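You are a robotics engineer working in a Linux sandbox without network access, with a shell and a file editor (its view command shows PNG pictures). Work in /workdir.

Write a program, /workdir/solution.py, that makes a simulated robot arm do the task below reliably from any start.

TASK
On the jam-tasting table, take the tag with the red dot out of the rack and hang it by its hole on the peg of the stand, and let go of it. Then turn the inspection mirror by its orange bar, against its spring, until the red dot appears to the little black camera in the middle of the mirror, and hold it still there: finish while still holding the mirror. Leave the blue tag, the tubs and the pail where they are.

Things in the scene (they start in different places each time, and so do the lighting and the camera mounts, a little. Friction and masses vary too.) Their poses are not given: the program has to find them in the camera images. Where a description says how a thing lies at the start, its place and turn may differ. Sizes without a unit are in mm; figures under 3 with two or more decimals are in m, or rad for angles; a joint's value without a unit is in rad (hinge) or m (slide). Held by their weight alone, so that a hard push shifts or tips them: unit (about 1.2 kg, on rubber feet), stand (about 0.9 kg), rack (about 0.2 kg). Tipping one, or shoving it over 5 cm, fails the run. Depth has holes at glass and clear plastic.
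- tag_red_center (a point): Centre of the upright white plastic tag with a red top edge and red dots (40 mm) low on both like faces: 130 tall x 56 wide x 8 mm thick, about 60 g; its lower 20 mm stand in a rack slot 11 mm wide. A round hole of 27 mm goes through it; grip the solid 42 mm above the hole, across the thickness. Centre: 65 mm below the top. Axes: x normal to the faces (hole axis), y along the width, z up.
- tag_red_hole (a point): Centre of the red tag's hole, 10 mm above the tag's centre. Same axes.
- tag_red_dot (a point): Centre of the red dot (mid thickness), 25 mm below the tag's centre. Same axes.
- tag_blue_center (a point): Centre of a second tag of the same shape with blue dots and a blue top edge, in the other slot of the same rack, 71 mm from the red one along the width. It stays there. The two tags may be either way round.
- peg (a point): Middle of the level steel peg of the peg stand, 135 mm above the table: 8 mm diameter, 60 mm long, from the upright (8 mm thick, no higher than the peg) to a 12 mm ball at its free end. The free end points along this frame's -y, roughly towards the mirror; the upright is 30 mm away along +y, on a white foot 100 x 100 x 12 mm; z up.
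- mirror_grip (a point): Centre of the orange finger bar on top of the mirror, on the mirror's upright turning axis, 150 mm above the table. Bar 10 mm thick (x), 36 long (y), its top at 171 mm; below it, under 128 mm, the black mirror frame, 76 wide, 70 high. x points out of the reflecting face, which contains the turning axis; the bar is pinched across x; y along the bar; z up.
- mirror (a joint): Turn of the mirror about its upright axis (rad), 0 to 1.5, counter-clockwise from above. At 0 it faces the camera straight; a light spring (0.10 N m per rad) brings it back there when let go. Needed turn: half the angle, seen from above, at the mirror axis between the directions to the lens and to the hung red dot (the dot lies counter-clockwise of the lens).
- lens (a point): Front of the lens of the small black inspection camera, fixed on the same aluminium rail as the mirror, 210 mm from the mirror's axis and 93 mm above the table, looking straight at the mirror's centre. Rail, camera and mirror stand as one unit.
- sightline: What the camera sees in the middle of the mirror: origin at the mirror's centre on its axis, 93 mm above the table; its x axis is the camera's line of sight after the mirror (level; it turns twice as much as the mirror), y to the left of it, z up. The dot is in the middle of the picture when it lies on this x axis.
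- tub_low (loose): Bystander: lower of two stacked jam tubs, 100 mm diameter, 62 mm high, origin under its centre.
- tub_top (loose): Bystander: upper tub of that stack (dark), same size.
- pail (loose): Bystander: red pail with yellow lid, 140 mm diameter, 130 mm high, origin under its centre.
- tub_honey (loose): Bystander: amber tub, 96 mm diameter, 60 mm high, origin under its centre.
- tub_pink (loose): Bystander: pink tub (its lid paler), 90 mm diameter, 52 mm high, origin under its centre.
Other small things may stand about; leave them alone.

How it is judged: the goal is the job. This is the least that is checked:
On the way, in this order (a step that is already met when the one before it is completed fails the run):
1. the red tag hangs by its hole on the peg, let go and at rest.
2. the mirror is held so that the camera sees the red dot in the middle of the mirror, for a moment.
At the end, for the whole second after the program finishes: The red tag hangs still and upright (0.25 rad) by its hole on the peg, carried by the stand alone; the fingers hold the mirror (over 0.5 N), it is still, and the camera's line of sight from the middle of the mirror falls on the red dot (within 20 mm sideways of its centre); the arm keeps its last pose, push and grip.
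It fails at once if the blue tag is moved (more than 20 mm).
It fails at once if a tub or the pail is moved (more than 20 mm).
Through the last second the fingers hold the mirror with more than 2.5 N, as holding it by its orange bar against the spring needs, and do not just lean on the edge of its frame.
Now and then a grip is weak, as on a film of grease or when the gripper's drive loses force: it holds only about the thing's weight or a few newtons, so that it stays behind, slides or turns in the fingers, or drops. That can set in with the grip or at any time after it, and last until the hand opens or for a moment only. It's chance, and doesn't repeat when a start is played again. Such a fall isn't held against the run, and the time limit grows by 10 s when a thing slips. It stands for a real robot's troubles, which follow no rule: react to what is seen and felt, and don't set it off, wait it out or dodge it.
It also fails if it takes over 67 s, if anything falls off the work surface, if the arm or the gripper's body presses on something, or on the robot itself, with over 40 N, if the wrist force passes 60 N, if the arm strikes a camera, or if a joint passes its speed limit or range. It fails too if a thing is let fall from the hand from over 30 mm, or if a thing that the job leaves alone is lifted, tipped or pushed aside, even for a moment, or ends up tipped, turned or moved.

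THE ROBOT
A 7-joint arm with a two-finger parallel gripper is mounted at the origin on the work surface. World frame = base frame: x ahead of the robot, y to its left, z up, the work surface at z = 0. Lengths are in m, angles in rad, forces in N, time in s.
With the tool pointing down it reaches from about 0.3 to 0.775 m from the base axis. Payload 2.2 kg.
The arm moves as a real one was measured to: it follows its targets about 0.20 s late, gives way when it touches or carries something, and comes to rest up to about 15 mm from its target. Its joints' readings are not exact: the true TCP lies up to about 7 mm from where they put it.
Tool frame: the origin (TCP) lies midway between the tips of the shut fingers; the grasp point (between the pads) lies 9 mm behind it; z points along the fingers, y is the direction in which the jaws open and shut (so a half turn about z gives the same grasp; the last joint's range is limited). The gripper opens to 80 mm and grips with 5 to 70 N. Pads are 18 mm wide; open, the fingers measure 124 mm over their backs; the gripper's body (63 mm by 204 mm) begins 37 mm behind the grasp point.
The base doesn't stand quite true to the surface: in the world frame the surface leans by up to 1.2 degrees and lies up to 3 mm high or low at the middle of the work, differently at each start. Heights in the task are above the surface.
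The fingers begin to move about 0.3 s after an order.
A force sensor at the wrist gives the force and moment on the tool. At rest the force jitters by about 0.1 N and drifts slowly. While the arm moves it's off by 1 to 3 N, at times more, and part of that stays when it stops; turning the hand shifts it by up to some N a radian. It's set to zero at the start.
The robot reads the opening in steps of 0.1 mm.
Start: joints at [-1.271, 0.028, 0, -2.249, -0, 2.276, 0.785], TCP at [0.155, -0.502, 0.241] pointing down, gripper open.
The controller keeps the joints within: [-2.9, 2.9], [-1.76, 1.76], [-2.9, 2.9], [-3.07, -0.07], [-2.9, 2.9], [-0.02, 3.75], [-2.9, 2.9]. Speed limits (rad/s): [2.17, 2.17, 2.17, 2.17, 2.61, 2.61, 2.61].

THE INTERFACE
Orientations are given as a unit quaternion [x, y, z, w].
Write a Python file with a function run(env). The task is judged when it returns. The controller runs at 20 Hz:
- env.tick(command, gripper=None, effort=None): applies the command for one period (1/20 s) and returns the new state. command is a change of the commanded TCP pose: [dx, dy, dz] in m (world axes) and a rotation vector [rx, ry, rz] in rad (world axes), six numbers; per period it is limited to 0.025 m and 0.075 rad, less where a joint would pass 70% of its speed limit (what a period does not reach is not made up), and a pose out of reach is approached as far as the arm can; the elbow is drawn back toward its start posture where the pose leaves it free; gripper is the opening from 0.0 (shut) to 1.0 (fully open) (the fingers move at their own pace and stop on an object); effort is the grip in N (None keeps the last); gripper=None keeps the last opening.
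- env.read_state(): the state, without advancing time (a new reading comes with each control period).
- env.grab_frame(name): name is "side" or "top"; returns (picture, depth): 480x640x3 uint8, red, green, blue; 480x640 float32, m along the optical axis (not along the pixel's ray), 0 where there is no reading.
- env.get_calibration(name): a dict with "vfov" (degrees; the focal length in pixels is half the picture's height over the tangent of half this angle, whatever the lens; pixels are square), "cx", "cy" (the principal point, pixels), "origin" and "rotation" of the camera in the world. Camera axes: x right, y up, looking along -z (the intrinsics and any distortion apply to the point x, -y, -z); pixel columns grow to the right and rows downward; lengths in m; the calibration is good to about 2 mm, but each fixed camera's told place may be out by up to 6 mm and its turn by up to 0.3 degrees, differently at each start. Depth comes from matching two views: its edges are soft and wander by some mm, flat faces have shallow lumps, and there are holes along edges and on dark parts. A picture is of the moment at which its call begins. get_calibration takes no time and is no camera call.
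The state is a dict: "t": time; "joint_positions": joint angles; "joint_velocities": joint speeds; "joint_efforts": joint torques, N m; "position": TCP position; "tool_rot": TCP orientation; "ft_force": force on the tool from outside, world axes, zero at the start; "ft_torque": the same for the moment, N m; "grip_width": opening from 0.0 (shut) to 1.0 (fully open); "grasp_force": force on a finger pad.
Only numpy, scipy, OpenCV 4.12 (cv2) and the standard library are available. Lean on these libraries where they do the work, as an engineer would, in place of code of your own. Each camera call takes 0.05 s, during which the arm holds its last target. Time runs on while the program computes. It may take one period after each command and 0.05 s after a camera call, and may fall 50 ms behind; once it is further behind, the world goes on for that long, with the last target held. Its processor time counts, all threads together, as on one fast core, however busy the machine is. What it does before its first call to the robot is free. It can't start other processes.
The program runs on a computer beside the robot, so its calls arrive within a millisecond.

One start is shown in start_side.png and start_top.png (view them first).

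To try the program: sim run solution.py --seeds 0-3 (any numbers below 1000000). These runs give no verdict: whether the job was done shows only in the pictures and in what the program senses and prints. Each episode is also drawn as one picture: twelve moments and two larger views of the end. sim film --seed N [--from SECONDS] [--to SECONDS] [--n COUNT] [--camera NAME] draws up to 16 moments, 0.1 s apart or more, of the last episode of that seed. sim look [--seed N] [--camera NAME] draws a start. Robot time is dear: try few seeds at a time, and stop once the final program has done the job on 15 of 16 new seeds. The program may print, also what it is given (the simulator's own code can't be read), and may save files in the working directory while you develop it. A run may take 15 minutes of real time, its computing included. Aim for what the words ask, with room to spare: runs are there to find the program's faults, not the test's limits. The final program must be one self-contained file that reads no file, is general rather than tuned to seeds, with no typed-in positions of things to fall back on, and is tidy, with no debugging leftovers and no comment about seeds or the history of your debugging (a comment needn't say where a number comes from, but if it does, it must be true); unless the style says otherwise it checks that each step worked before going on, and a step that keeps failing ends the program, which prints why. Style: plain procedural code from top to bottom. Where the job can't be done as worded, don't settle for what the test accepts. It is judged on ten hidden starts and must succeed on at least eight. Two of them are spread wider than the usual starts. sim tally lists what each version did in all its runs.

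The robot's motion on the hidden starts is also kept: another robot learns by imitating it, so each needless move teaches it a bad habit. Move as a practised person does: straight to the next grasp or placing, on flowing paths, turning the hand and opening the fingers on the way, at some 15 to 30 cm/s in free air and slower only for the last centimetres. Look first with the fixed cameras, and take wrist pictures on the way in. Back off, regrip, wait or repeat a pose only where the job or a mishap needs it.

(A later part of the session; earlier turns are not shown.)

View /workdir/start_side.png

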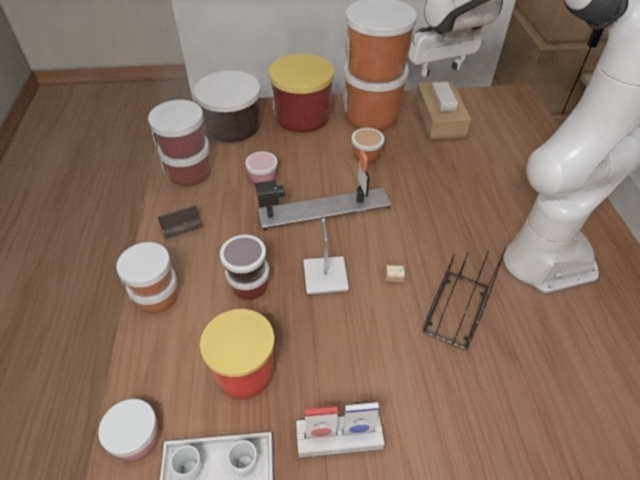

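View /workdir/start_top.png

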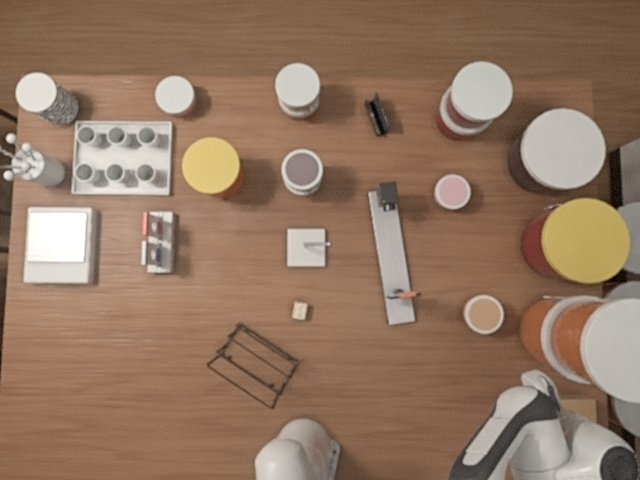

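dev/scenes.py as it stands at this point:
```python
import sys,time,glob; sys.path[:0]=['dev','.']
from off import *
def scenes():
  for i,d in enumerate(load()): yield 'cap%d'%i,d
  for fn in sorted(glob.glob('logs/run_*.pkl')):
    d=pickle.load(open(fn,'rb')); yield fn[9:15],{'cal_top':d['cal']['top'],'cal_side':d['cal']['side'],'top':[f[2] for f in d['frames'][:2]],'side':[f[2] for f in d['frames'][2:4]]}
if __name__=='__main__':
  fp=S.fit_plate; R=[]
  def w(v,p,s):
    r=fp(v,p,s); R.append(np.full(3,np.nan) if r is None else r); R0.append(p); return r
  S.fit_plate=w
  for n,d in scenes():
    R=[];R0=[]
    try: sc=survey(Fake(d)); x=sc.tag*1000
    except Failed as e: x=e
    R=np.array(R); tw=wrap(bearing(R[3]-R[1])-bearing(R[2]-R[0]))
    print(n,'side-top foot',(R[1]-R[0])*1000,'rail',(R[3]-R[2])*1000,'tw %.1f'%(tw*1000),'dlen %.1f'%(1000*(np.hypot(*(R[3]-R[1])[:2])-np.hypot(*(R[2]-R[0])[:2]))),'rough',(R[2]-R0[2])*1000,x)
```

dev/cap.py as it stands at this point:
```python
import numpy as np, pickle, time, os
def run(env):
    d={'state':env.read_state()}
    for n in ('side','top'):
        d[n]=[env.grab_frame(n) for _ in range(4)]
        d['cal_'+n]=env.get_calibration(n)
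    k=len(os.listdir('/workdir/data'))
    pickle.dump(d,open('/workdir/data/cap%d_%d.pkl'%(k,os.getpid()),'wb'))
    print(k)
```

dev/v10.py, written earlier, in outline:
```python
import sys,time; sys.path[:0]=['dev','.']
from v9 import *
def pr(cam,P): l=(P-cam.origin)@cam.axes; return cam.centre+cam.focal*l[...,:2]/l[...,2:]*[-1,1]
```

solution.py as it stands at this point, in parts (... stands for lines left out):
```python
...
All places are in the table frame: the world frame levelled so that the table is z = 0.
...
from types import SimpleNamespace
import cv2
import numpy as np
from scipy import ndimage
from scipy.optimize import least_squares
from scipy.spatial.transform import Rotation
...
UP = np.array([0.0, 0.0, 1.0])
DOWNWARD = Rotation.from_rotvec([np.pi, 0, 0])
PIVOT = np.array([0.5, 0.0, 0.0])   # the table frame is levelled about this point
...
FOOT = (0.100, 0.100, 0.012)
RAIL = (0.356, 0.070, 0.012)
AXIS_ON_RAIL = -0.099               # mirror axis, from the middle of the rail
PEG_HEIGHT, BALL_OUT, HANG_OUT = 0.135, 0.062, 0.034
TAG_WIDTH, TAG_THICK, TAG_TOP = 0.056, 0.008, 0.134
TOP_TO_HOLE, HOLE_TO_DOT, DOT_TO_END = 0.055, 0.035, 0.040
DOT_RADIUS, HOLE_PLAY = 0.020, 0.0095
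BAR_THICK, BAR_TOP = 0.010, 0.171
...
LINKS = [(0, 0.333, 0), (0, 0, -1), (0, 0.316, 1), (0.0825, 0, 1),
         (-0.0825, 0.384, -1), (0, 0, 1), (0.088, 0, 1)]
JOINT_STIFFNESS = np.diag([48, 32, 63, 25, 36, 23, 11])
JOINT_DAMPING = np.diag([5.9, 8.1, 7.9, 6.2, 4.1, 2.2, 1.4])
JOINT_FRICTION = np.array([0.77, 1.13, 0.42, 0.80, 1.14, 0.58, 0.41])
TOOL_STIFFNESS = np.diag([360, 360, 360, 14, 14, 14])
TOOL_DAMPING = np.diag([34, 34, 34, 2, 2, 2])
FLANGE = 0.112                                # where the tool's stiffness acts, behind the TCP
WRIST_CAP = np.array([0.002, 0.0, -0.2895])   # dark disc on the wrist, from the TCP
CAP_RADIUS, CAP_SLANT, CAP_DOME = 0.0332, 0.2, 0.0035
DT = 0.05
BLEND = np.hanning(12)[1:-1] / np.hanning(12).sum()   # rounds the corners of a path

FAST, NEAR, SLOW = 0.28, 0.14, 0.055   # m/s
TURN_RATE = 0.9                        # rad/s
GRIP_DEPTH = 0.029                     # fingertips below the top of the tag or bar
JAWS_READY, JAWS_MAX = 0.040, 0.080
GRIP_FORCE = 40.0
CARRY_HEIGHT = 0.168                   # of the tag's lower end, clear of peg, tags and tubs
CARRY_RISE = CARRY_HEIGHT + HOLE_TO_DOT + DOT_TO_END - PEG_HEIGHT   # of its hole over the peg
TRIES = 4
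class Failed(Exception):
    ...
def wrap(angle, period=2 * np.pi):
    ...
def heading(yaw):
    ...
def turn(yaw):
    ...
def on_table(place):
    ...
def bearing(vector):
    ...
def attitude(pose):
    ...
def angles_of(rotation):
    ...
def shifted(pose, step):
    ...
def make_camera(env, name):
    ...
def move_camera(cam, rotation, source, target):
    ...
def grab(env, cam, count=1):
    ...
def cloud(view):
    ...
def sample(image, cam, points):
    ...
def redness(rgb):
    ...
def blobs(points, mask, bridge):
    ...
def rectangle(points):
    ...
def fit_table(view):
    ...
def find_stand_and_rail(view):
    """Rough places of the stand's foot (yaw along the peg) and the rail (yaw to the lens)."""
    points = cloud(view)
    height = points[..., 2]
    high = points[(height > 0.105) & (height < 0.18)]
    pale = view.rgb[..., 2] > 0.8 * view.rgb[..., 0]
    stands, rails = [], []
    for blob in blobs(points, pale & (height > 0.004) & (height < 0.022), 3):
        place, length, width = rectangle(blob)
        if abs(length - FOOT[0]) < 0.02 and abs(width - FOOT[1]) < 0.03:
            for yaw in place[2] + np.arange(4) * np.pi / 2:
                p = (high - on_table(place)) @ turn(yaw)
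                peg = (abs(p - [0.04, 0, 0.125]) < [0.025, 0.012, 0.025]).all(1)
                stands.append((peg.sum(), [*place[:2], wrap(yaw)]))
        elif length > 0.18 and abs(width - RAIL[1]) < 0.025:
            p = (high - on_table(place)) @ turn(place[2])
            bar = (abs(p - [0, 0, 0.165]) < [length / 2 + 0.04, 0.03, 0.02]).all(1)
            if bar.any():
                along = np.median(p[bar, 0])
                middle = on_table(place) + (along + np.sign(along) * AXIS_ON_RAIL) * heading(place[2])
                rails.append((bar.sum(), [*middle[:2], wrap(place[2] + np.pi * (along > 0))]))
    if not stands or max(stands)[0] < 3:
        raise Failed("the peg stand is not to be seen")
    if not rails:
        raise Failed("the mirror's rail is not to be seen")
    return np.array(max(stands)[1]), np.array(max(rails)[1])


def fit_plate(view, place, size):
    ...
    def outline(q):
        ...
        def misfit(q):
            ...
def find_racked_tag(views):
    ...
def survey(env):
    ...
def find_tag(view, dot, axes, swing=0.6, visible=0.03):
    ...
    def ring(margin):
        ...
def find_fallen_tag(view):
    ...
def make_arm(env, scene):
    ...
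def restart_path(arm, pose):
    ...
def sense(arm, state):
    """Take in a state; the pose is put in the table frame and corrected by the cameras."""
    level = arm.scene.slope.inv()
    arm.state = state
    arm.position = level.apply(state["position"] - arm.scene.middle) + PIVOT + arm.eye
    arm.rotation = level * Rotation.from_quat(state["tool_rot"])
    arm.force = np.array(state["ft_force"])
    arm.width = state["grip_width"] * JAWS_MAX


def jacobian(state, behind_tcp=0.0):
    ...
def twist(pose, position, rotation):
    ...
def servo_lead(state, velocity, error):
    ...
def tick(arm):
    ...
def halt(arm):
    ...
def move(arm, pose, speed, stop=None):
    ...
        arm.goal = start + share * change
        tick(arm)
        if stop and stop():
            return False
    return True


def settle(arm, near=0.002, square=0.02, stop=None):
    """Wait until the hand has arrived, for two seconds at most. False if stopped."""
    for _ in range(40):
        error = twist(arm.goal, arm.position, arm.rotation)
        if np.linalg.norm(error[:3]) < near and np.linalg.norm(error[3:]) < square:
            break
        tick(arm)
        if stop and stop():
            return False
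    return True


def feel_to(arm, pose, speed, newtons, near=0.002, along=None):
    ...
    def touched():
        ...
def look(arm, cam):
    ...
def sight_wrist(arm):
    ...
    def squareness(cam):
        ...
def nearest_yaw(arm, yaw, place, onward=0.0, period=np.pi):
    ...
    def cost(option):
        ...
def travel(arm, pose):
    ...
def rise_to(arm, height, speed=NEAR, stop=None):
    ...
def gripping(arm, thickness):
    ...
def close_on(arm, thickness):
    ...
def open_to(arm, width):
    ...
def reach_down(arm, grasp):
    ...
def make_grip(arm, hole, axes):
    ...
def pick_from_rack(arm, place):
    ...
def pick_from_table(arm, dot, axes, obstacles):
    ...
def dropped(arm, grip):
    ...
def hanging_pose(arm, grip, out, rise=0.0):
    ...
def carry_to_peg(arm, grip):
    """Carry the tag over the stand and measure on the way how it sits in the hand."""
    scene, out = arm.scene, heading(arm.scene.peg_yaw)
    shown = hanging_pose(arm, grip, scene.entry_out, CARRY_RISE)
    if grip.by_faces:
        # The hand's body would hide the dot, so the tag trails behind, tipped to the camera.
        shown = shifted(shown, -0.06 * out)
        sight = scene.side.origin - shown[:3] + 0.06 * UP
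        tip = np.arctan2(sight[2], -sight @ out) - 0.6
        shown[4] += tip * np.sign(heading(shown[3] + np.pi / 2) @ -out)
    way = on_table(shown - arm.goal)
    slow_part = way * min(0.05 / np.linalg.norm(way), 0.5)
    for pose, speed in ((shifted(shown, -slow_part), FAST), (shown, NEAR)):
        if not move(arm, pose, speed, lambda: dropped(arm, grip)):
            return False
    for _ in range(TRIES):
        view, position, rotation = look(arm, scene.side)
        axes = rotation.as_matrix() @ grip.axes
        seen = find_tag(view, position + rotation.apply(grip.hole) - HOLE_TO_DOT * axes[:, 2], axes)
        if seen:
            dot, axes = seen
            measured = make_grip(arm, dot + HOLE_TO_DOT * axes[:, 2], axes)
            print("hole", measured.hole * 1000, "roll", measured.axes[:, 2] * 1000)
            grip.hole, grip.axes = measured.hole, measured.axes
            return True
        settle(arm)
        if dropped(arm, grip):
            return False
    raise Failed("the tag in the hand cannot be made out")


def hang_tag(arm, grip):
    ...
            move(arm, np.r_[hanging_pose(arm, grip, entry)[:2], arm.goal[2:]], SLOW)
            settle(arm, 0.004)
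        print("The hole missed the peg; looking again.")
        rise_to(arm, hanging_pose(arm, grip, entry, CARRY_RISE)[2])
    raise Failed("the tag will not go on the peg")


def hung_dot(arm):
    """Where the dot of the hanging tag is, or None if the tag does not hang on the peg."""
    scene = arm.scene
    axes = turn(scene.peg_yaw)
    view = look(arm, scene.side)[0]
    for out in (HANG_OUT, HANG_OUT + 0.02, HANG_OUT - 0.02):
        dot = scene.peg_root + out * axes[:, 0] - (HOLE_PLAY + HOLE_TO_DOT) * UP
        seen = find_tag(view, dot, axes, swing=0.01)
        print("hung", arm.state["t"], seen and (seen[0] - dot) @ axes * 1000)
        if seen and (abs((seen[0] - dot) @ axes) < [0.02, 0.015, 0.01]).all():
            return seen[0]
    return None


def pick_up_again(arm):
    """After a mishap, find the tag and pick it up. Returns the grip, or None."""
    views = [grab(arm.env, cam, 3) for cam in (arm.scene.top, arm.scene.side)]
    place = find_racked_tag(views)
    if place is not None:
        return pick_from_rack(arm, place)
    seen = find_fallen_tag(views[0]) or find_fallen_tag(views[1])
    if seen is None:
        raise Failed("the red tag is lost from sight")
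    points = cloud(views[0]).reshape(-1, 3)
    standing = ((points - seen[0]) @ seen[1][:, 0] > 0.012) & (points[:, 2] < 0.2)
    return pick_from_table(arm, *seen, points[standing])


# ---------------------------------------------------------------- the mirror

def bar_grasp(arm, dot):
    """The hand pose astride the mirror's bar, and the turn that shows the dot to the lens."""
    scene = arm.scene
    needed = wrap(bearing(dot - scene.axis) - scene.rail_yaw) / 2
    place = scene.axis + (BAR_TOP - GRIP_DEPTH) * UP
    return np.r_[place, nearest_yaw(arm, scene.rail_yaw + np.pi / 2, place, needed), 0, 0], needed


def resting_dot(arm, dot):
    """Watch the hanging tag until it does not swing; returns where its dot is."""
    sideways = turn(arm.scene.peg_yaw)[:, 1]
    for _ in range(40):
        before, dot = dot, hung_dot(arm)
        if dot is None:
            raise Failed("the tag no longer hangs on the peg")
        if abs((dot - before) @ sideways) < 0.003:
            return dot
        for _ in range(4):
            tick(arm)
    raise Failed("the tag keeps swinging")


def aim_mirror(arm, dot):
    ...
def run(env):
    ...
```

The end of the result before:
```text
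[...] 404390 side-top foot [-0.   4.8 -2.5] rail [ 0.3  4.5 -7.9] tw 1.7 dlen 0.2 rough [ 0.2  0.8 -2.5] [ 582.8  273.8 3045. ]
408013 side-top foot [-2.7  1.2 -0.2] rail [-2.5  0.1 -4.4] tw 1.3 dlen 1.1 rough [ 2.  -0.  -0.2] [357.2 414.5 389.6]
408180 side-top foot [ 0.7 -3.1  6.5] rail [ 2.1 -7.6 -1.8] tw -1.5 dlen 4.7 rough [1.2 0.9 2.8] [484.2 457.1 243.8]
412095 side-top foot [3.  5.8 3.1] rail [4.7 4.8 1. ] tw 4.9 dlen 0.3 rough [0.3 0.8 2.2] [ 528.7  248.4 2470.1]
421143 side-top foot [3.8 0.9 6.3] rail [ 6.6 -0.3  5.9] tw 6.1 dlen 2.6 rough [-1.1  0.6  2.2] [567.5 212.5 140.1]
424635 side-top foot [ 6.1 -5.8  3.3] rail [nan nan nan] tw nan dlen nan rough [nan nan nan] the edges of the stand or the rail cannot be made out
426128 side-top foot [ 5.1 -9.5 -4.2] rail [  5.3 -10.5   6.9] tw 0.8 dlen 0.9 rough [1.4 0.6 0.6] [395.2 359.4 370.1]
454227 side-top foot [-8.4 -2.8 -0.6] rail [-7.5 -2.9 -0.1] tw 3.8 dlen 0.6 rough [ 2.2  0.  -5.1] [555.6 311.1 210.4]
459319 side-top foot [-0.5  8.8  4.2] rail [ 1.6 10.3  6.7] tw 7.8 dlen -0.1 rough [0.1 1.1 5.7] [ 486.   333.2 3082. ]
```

```bash
cd /workdir; cat > dev/v15.py <<'E'
import sys; sys.path[:0]=['dev','.']
from scenes import *
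f=S.find_stand_and_rail
def w(view):
    points=cloud(view); h=points[...,2]; pale=view.rgb[...,2]>.8*view.rgb[...,0]; m=pale&(h>.004)&(h<.022)
    for b in blobs(points,m,3):
        p,l,w_=rectangle(b)
        if l>.15: print(p*1000,l,w_,len(b))
    cv2.imwrite('pics/a.png',cv2.resize(np.uint8(np.where(m[...,None],[0,255,0],view.rgb[...,::-1])),None,fx=2,fy=2)); r=f(view); print(r); return r
S.find_stand_and_rail=w
for n,d in scenes():
  if n=='424635':
    try: survey(Fake(d))
    except Failed: pass
E
python3 dev/v15.py
```

View /workdir/pics/a.png

```text
[ 795.2  529.2 1569.3] 0.30946347045898437 0.28174649047851563 4141
[ 576.8 -304.1  136.9] 0.36512103271484375 0.07748261260986328 2986
[ 591.9  327.7 2405.5] 0.1672918395996094 0.08334542083740235 306
[518.1 612.5  14.8] 0.2054909210205078 0.09046357727050781 326
[  8.7 -32.9 876.4] 0.18275912475585937 0.08000181579589843 401
(array([ 0.6,  0.1, -1.5]), array([-0. , -0.1, -2.3]))
```

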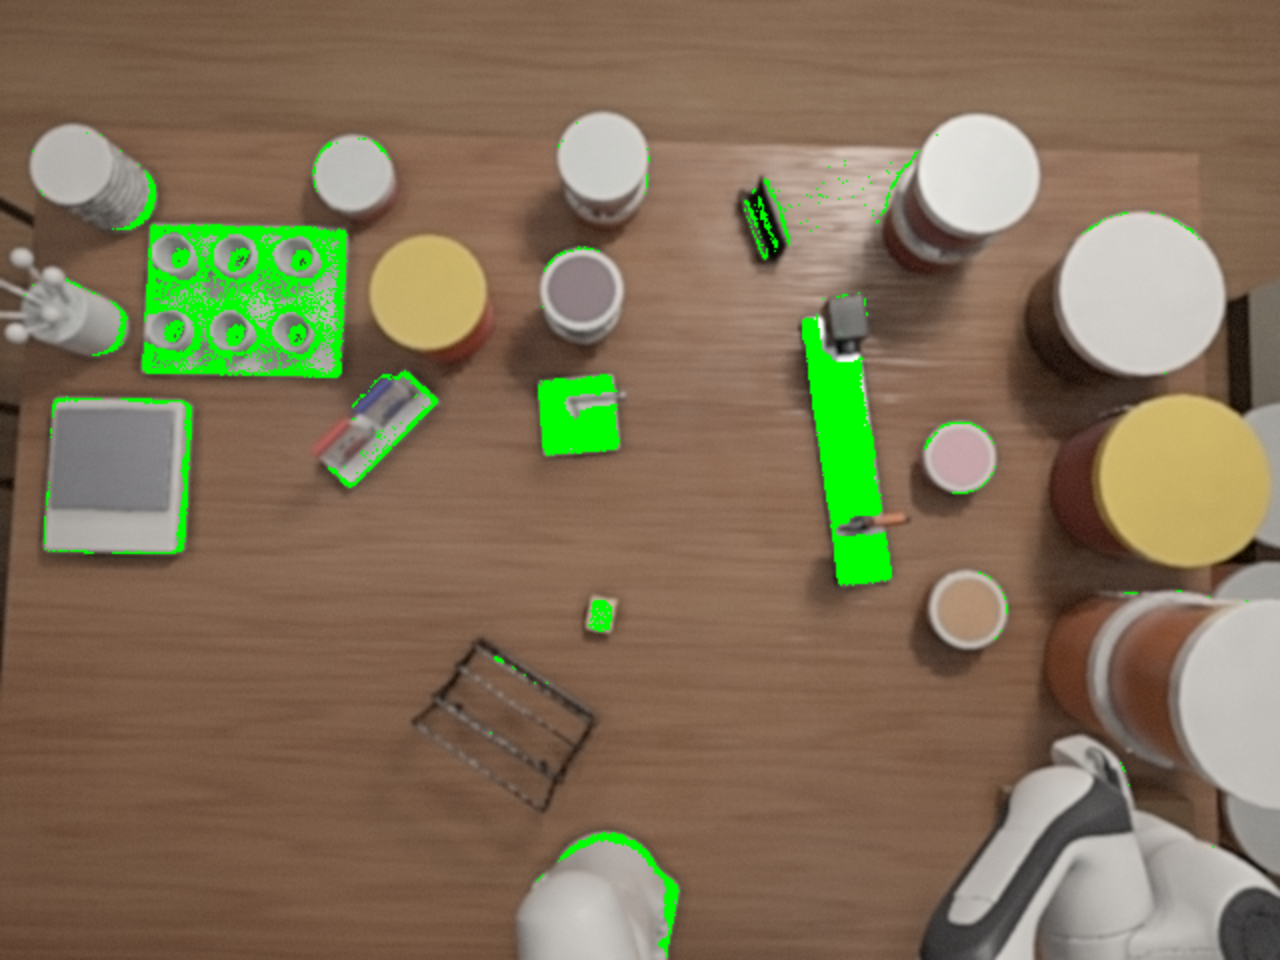

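```bash
cd /workdir; python3 - <<'E'
s=open('/workdir/solution.py').read()
s=s.replace('''    pale = view.rgb[..., 2] > 0.8 * view.rgb[..., 0]
    stands, rails = [], []
    for blob in blobs(points, pale & (height > 0.004) & (height < 0.022), 3):
''','''    paleness = view.rgb[..., 2] / (view.rgb[..., 0] + 1)
    pale = paleness > 1.2 * np.median(paleness[abs(height) < 0.004])
    plates = np.uint8(pale & (height > 0.005) & (height < 0.02))
    plates = cv2.morphologyEx(cv2.medianBlur(plates, 3), cv2.MORPH_OPEN, np.ones((5, 5)))
    stands, rails = [], []
    for blob in blobs(points, (plates > 0) & np.isfinite(height), 1):
''').replace("rails.append((bar.sum(),","rails.append((len(blob),")
s=s.replace("abs(length - FOOT[0]) < 0.02 and","abs(length - FOOT[0]) < 0.02 and").replace("length > 0.18 and","length > 0.15 and").replace("[length / 2 + 0.04, 0.03, 0.02]","[length / 2 + 0.05, 0.03, 0.02]")
a=s.index("def hung_dot"); b=s.index("def pick_up_again")
s=s[:a]+'''def hanging_tag(arm):
    """How far out along the peg the tag hangs and how far its top edge is aside; or None."""
    scene = arm.scene
    axes, view = turn(scene.peg_yaw), look(arm, scene.side)[0]
    top = HOLE_PLAY - TOP_TO_HOLE
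    p = (cloud(view)[::2].reshape(-1, 3) - scene.peg_root) @ axes
    upper_part = p[(abs(p - [BALL_OUT / 2, 0, 0.026]) < [0.036, 0.024, 0.012]).all(1)]
    if len(upper_part) < 25:
        return None
    out = np.median(upper_part[:, 0]) + TAG_THICK / 2
    aside, rise = np.meshgrid(np.arange(-0.05, 0.0505, 0.001), np.arange(-0.012, 0.0125, 0.001))
    patch = scene.peg_root + np.dstack([out + 0 * aside, aside, rise - top]) @ axes.T
    on_tag = ~(np.linalg.norm(sample(cloud(view), view.cam, patch) - patch, axis=2) > 0.1)
    edge = (redness(sample(view.rgb, view.cam, patch)) > 0.25) & on_tag
    print("hung", arm.state["t"], len(upper_part), out * 1000, edge.sum(), aside[edge].mean() * 1000, rise[edge].mean() * 1000)
    return (out, aside[edge].mean()) if edge.sum() > 150 else None


'''.replace("top = HOLE_PLAY - TOP_TO_HOLE","top = TOP_TO_HOLE - HOLE_PLAY").replace("rise - top","rise + top")+s[b:]
a=s.index("def bar_grasp")
s=s[:a]+'''def needed_turn(scene, out):
    """The mirror's turn that shows the lens a dot hanging `out` along the peg."""
    dot = scene.peg_root + out * heading(scene.peg_yaw)
    return wrap(bearing(dot - scene.axis) - scene.rail_yaw) / 2


def bar_grasp(arm):
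    scene = arm.scene
    place = scene.axis + (BAR_TOP - GRIP_DEPTH) * UP
    yaw = nearest_yaw(arm, scene.rail_yaw + np.pi / 2, place, needed_turn(scene, HANG_OUT))
    return np.r_[place, yaw, 0, 0]


def resting_tag(arm, hanging):
    """Watch the tag until it hangs as it did at the look before."""
    for _ in range(30):
        before, hanging = hanging, hanging_tag(arm)
        if hanging is None:
            raise Failed("the tag no longer hangs on the peg")
        if abs(hanging[1] - before[1]) < 0.0012:
            return hanging
        pause(arm, 4)
    raise Failed("the tag keeps swinging")


def aim_mirror(arm, hanging):
    """Grip the bar, turn the mirror to the dot and make sure that it is held there."""
    grasp = bar_grasp(arm)
    for _ in range(TRIES):
        if not reach_down(arm, grasp):
            print("The fingers hit the mirror; coming down again.")
            continue
        if close_on(arm, BAR_THICK):
            halt(arm)   # stay where the bar has drawn the hand
            start = np.r_[arm.goal[:3], grasp[3:]]
            hanging = resting_tag(arm, hanging)
            aimed = start + [0, 0, 0, needed_turn(arm.scene, hanging[0]), 0, 0]
            move(arm, aimed, NEAR)
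            for _ in range(2):
                settle(arm, square=0.005)
                pause(arm, 3)
            error = twist(aimed, arm.position, arm.rotation)
            print("end", error * 1000, arm.width * 1000, arm.state["grasp_force"], arm.force, aimed[3] - grasp[3])
            # A bar that lay askew between the pads would keep them further apart.
            if gripping(arm, BAR_THICK) and arm.width < BAR_THICK and abs(error[5]) < 0.007:
                return
            move(arm, start, NEAR)
            settle(arm)
        print("No firm hold on the mirror; gripping again.")
        open_to(arm, JAWS_READY)
    raise Failed("the mirror cannot be held on the dot")


# ---------------------------------------------------------------- the job

def run(env):
    try:
        scene = survey(env)
        if scene.tag is None:
            raise Failed("the red tag is not to be seen in the rack")
        arm = make_arm(env, scene)
        for attempt in range(TRIES):
            grip = pick_up_again(arm) if attempt else pick_from_rack(arm, scene.tag)
            if not (grip and hang_tag(arm, grip)):
                print("The tag is not in the hand; looking for it.")
                open_to(arm, JAWS_MAX if arm.width > JAWS_READY else JAWS_READY)

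            # Above the mirror the arm is also out of the cameras' way to rack and stand.
            rise_to(arm, max(arm.goal[2] + 0.05, 0.21))
            arm.jaws = JAWS_READY
            travel(arm, shifted(bar_grasp(arm), (GRIP_DEPTH + 0.06) * UP))
            hanging = hanging_tag(arm)
            if hanging is None:
                settle(arm, 0.005)
                hanging = hanging_tag(arm)
            if hanging is not None:
                break
        else:
            raise Failed("the tag could not be hung")
        aim_mirror(arm, hanging)
        print("The tag hangs on the peg and the mirror is held on its dot.")
    except Failed as why:
        print("Gave up:", why)
'''
s=s.replace('''def settle(arm''','''def pause(arm, periods):
    for _ in range(periods):
        tick(arm)


def settle(arm''')
s=s.replace('''level * Rotation.from_quat(state["tool_rot"])''','''Rotation.from_rotvec(-YAW_EXCESS * UP) * level * Rotation.from_quat(state["tool_rot"])''')
s=s.replace("WRIST_CAP =","YAW_EXCESS = 0.0085   # of the hand's read yaw over its true one, measured at the mirror's stop\nWRIST_CAP =",1)
s=s.replace('''            grip.hole, grip.axes = measured.hole, measured.axes
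''','''            grip.hole = measured.hole
            if measured.axes[:, 2] @ grip.axes[:, 2] < np.cos(0.05):
                grip.axes = measured.axes
''')
open('/workdir/solution.py','w').write(s)
E
sed -i 's/for _ in range(4)/for _ in range(2)/; s/k=len(os.listdir(.*/k=int(d["cal_top"]["origin"][0]*1e6)/; s/print(k)/pass/' dev/cap.py; sim run dev/cap.py --seeds 100-123 | tail -1; python3 dev/scenes.py
cat > dev/v16.py <<'E'
import sys; sys.path[:0]=['dev','.']
from v10 import *
for fn in sys.argv[1:]:
  d,e,sc=loadrun(fn); print(fn)
  for f in [d['frames'][2]]+[f for f in d['frames'] if f[0]=='side' and f[1]['t']>13][:3]:
    e.d['side']=[f[2]]; e.read_state=lambda:f[1]; t=time.process_time(); r=hanging_tag(make_arm(e,sc)); 
    if r is None: print('   none',f[1]['t'])
print(time.process_time()-t)
E
python3 dev/v16.py logs/run_*
```

```text
24 run
logs/run_390222.pkl
   none 0.1
hung 15.6 95 34.83188215582871 1237 -5.122877930476924 -1.7025060630557705
hung 16.35 94 34.28600455122313 1277 -4.673453406421262 -1.2748629600626369
hung 18.6 93 34.911297638581196 1171 -4.900085397096462 -2.176771989752339
logs/run_402195.pkl
   none 0.1
hung 13.65 88 36.59850736972564 745 2.7677852348993732 -5.190604026845631
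hung 14.15 85 35.94413336725633 770 2.5571428571429005 -4.901298701298693
hung 14.35 77 36.207513208382736 760 2.301315789473728 -4.98684210526315
logs/run_404390.pkl
   none 0.1
hung 13.7 104 37.07262983199119 1019 2.680078508341556 -3.9273797841020532
hung 15.7 109 37.98372011242584 937 2.081109925293533 -4.532550693703302
hung 17.45 96 37.125015477264824 992 2.3034274193548825 -4.12802419354838
logs/run_408013.pkl
   none 0.1
hung 14.85 89 33.124366356992255 743 1.4899057873486303 -5.5518169582772465
hung 16.85 98 32.627757514113206 759 0.8906455862978022 -5.354413702239783
hung 17.1 84 33.31372923376656 716 1.24860335195535 -5.959497206703905
logs/run_408180.pkl
   none 0.1
hung 15.0 82 32.524527183694055 710 1.4535211267606065 -4.023943661971823
hung 17.0 75 32.27954846561547 632 0.9240506329114346 -4.8734177215189804
hung 23.3 90 33.53117418663976 651 0.7511520737327612 -5.1996927803379345
logs/run_412095.pkl
   none 0.1
hung 15.1 86 33.329017386626376 1370 -3.343065693430618 -1.1591240875912299
hung 15.85 85 32.98193732919745 1268 -3.543375394321728 -1.5875394321766463
hung 17.0 90 33.18915869042097 1380 -3.697826086956483 -0.8202898550724526
logs/run_421143.pkl
   none 0.1
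hung 13.5 93 36.24857565404001 819 -0.7228327228326821 -4.433455433455427
hung 15.5 92 34.007530951648725 910 -1.198901098901059 -2.5362637362637273
hung 17.8 90 36.34989368598789 839 -0.4553039332538328 -4.314660309892722
logs/run_424635.pkl
   none 0.1
logs/run_426128.pkl
   none 0.1
hung 14.1 105 36.92625007999803 1048 -0.8826335877862186 -3.3416030534351067
hung 16.1 98 36.455652806191885 1064 -0.3749999999999587 -2.959586466165406
hung 18.15 87 36.02374909165318 1117 -0.8728737690241309 -2.6956132497761773
logs/run_454227.pkl
   none 0.1
hung 13.75 86 38.42448452454362 1025 2.0341463414634577 -3.4429268292682855
hung 15.75 85 37.70901344521555 1051 2.226450999048569 -3.062797335870591
hung 22.4 81 38.85881540745605 878 -0.695899772209526 -4.443052391799537
logs/run_459319.pkl
   none 0.1
hung 14.0 82 36.007197458911634 929 1.138858988159354 -4.179763186221736
hung 16.0 83 35.30308383086188 916 1.1113537117904353 -4.176855895196499
hung 21.8 88 38.31654824256292 804 0.5385572139303901 -5.410447761194022
0.03343398200000003
Traceback (most recent call last):
  File "/workdir/dev/scenes.py", line 16, in <module>
    R=np.array(R); tw=wrap(bearing(R[3]-R[1])-bearing(R[2]-R[0]))
                                   ~^^^
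IndexError: index 3 is out of bounds for axis 0 with size 0
```

```bash
cd /workdir; sed -i 's/before\[1\]) < 0.0012/before[1]) < 0.002/' solution.py; sed -i 's/    R=np.array(R); tw/    if len(R)<4: print(n,x); continue\n    R=np.array(R); tw/' dev/scenes.py; python3 dev/scenes.py | cut -c1-170;  cat > dev/v15.py <<'E'
import sys; sys.path[:0]=['dev','.']
from scenes import *
f=S.blobs; done=[]
def w(points,m,k):
    if not done:
      done.append(1); cv2.imwrite('pics/a.png',cv2.resize(np.uint8(np.where(m[...,None],[0,255,0],d['top'][0][0][...,::-1])),None,fx=2,fy=2))
      for b in f(points,m,k): print(rectangle(b),len(b))
    return f(points,m,k)
S.blobs=w
for n,d in scenes():
  if n==sys.argv[1]:
    try: survey(Fake(d))
    except Failed: pass
    break
E
python3 dev/v15.py cap0
```

```text
cap0 the peg stand is not to be seen
cap1 side-top foot [2.9 6.  2.8] rail [4.5 5.3 4.6] tw 4.4 dlen 0.1 rough [ -0.7   2.4 -19.5] [ 528.7  248.5 2468.7]
cap2 side-top foot [ 5.  -9.4 -1.9] rail [  5.  -10.2  10. ] tw 0.2 dlen 0.8 rough [-0.2  0.7 -4.6] [395.1 359.4 373.3]
cap3 side-top foot [3.9 1.  6.9] rail [ 6.5 -0.1  8.4] tw 5.7 dlen 2.4 rough [-0.8 -0.5  7.2] [567.5 212.5 141.3]
cap4 side-top foot [ 0.   4.9 -2.4] rail [ 1.7  4.6 -7.3] tw 6.5 dlen -0.3 rough [ 1.5 -1.2 -0.4] [ 582.8  273.8 3048.1]
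cap5 side-top foot [1.6 0.9 6.4] rail [3.1 0.6 9.9] tw 10.0 dlen -0.1 rough [  3.9  -0.5 -18.3] [ 495.4  274.7 2472.6]
cap6 side-top foot [ 3.7  3.4 -9. ] rail [ 1.8  2.4 -7. ] tw -2.8 dlen 2.0 rough [1.6 0.5 6.1] [498.1 376.1 348.9]
cap7 side-top foot [ 3.6  3.2 -3.3] rail [ 3.   1.1 -2.8] tw 0.1 dlen 2.2 rough [ 3.1  0.8 -0.9] [ 405.4  332.8 3107.8]
cap8 side-top foot [ -2.2 -10.2  -3.9] rail [ -2.7 -11.4 -10.4] tw -2.6 dlen 1.0 rough [-0.2  0.4  1.3] [534.7 397.4 185.3]
cap9 side-top foot [16.9 -3.8  3.8] rail [16.6 -6.6 -9.4] tw -1.6 dlen 2.8 rough [  2.9   0.3 -15.7] [348.6 310.3 304.1]
cap10 side-top foot [ 1.3 -5.2  0.9] rail [ 1.  -7.6  6.5] tw -2.9 dlen 2.3 rough [1.4 1.3 9.7] [ 455.4  351.4 3145.9]
cap11 side-top foot [ 2.2  4.7 -4.4] rail [4.8 6.  2.6] tw 10.2 dlen -1.2 rough [ 1.9  0.9 -4.7] [ 414.4  252.  2885.3]
cap12 side-top foot [ 6.4 -3.3 -1.7] rail [ 7.3 -4.4 -2.5] tw 1.5 dlen 1.3 rough [ 3.3  1.2 -1.5] [659.8 261.3 133. ]
cap13 side-top foot [ 0.2 15.2  2.7] rail [-0.4 12.9  2.2] tw -4.7 dlen 1.9 rough [ 0.9  0.5 -4.1] [ 645.4  259.6 2779.3]
cap14 side-top foot [ 5.6  7.1 -2.5] rail [ 5.   5.5 -3.1] tw -1.1 dlen 1.6 rough [2.2 1.1 0.7] [ 642.1  301.4 2732.4]
cap15 side-top foot [-3.5 -9.6 -4.5] rail [-1.5 -8.8 -6.9] tw 5.7 dlen -0.9 rough [  0.5   0.  -20.5] [ 509.5  389.5 3020. ]
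cap16 side-top foot [-4.1 -5.4 -1.3] rail [-0.4 -5.  -1.7] tw 7.8 dlen -1.5 rough [-0.5  0.8 -2.1] [510.9 436.7  87. ]
cap17 side-top foot [ 5.7 -0.2 -5.1] rail [6.3 0.2 4.9] tw 1.4 dlen -0.4 rough [ 2.8  0.3 -0.7] [499.1 456.6 162.3]
cap18 side-top foot [ 3.8 -2.8  1.8] rail [ 4.4 -2.3  1.9] tw 3.0 dlen -0.1 rough [  1.2  -0.1 -21.5] [480.7 394.1  57.3]
cap19 side-top foot [-0.3 11.1  3. ] rail [2.5 9.8 1.8] tw 5.9 dlen 1.9 rough [ 0.5 -0.4  2.6] [ 381.8  387.4 3076.2]
cap20 side-top foot [12.3 11.4  5.1] rail [15.7 10.8  9.4] tw 11.0 dlen -0.7 rough [-0.9 -0.3  2.6] [578.5 200.5 314.8]
cap21 side-top foot [-2.2 -2.7 11.5] rail [ 1.7 -2.9  5.3] tw 11.5 dlen -0.1 rough [  1.    0.7 -20.5] [433.5 296.8  83.9]
cap22 side-top foot [-11.  -15.2   3.4] rail [-11.6 -17.6  -2.5] tw -1.7 dlen 2.5 rough [ 1.2 -1.  11.2] [475.4 266.7 294.5]
cap23 side-top foot [ 3.6  9.3 -3.6] rail [ 3.6  8.4 -7.7] tw -0.1 dlen 1.0 rough [1.  1.4 0.2] [ 563.3  260.7 2947.4]
cap24 side-top foot [ 0.9 -6.   2.6] rail [ 6.1 -7.5  1.8] tw 11.7 dlen 1.7 rough [-0.2  1.   0.4] [ 471.7  361.7 2912.9]
cap25 side-top foot [-3.1 -6.5 -6.7] rail [-3.3 -6.8 -9.2] tw -0.7 dlen 0.3 rough [1.7 0.9 7.1] [ 392.3  250.  2895.2]
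cap26 side-top foot [ 4.8 -4.5  0.8] rail [ 5.2 -5.   0.4] tw 3.6 dlen 0.3 rough [ 0.3 -0.1  4.1] [395.2 387.3 -20.6]
cap27 side-top foot [ 0.4  1.  -3.5] rail [ 1.3 -0.3 -1.1] tw 2.9 dlen 1.2 rough [ 0.4  1.  -3.3] [380.1 367.9  77.6]
cap28 side-top foot [1.2 5.1 4.7] rail [6.8 5.5 4.5] tw 10.4 dlen 1.6 rough [0.8 0.6 6. ] [ 545.5  324.2 2934. ]
cap29 side-top foot [ 4.   5.6 -3.3] rail [5.  4.4 2.2] tw 3.3 dlen 1.0 rough [  0.2   0.7 -10.7] [395.1 401.1 172.5]
cap30 side-top foot [6.9 8.4 6.8] rail [9.2 7.4 8.3] tw 8.9 dlen -0.1 rough [-0.1  1.  -0.5] [ 536.1  230.2 2951. ]
cap31 side-top foot [ 1.2  3.  -1.4] rail [-0.1  1.6  1. ] tw -4.4 dlen 1.1 rough [2.5 0.  1.1] [ 579.5  334.1 2828.7]
390222 side-top foot [ 3.7  3.3 -2.3] rail [ 3.1  1.1 -5.3] tw 0.2 dlen 2.2 rough [ 2.3 -0.3 -4. ] [ 405.4  333.1 3105.4]
402195 side-top foot [12.4  2.9 -2.9] rail [14.6  3.2  2.2] tw 7.1 dlen 0.5 rough [-0.7  1.3 -5.3] [405.9 239.7 397.6]
404390 side-top foot [ 0.   5.  -2.5] rail [ 1.7  4.7 -8.3] tw 6.5 dlen -0.3 rough [ 0.4 -0.  -6.1] [ 582.8  273.8 3045.2]
408013 side-top foot [-2.7  1.4 -0.9] rail [-2.5  0.2 -4.1] tw 1.4 dlen 1.1 rough [ 2.3  0.9 -6.4] [357.2 414.4 390. ]
408180 side-top foot [ 0.8 -2.9  6.3] rail [ 1.8 -7.9 -1.1] tw -3.6 dlen 5.0 rough [  1.2   1.  -13.3] [484.2 457.1 242.8]
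412095 side-top foot [3.  6.1 2.8] rail [4.5 5.2 1.9] tw 4.3 dlen 0.2 rough [ 0.7  1.7 -4.6] [ 528.6  248.4 2469.7]
421143 side-top foot [3.9 1.  6.7] rail [ 6.6 -0.3  5.2] tw 5.8 dlen 2.5 rough [-1.   0.3 -2.4] [567.6 212.5 140.7]
424635 side-top foot [ 6.  -5.7  2.2] rail [ 9.  -4.7 -1.4] tw 7.9 dlen -1.2 rough [ 2.7  1.6 -8.4] [ 563.3  339.6 2387.5]
426128 side-top foot [ 4.9 -9.4 -1.8] rail [ 5.  -9.9  8. ] tw 0.2 dlen 0.6 rough [1.6 0.6 0.4] [395.2 359.5 369.3]
454227 side-top foot [-8.3 -2.6 -0.8] rail [-7.5 -2.9 -0.2] tw 3.4 dlen 0.7 rough [ 2.2 -0.7  0.5] [555.6 311.1 210.9]
459319 side-top foot [-0.5  8.9  4.9] rail [ 1.7 10.6  6.2] tw 8.6 dlen -0.2 rough [0.2 0.8 2.6] [ 485.9  333.2 3080.7]
(array([0.9, 0.5, 1.5]), 0.034218097686767576, 0.018108924865722655) 66
(array([0.8, 0.4, 1.6]), 0.022490341186523436, 0.02180172348022461) 64
(array([ 0.6, -0.3,  2.9]), 0.26818386840820313, 0.07568061065673828) 2284
(array([0.7, 0.4, 0. ]), 0.03679120635986328, 0.014156831741333007) 70
(array([0.7, 0.6, 0.1]), 0.019289390563964844, 0.015926191329956055) 52
(array([0.7, 0.6, 1.6]), 0.02772485542297363, 0.017447465896606444) 55
(array([0.5, 0.2, 1.7]), 0.09653504180908203, 0.032758445739746095) 373
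(array([0.5, 0.2, 1.6]), 0.09998341369628906, 0.0552966423034668) 729
(array([ 0.4, -0.3,  1.4]), 0.07215403747558594, 0.07144576263427735) 699
```

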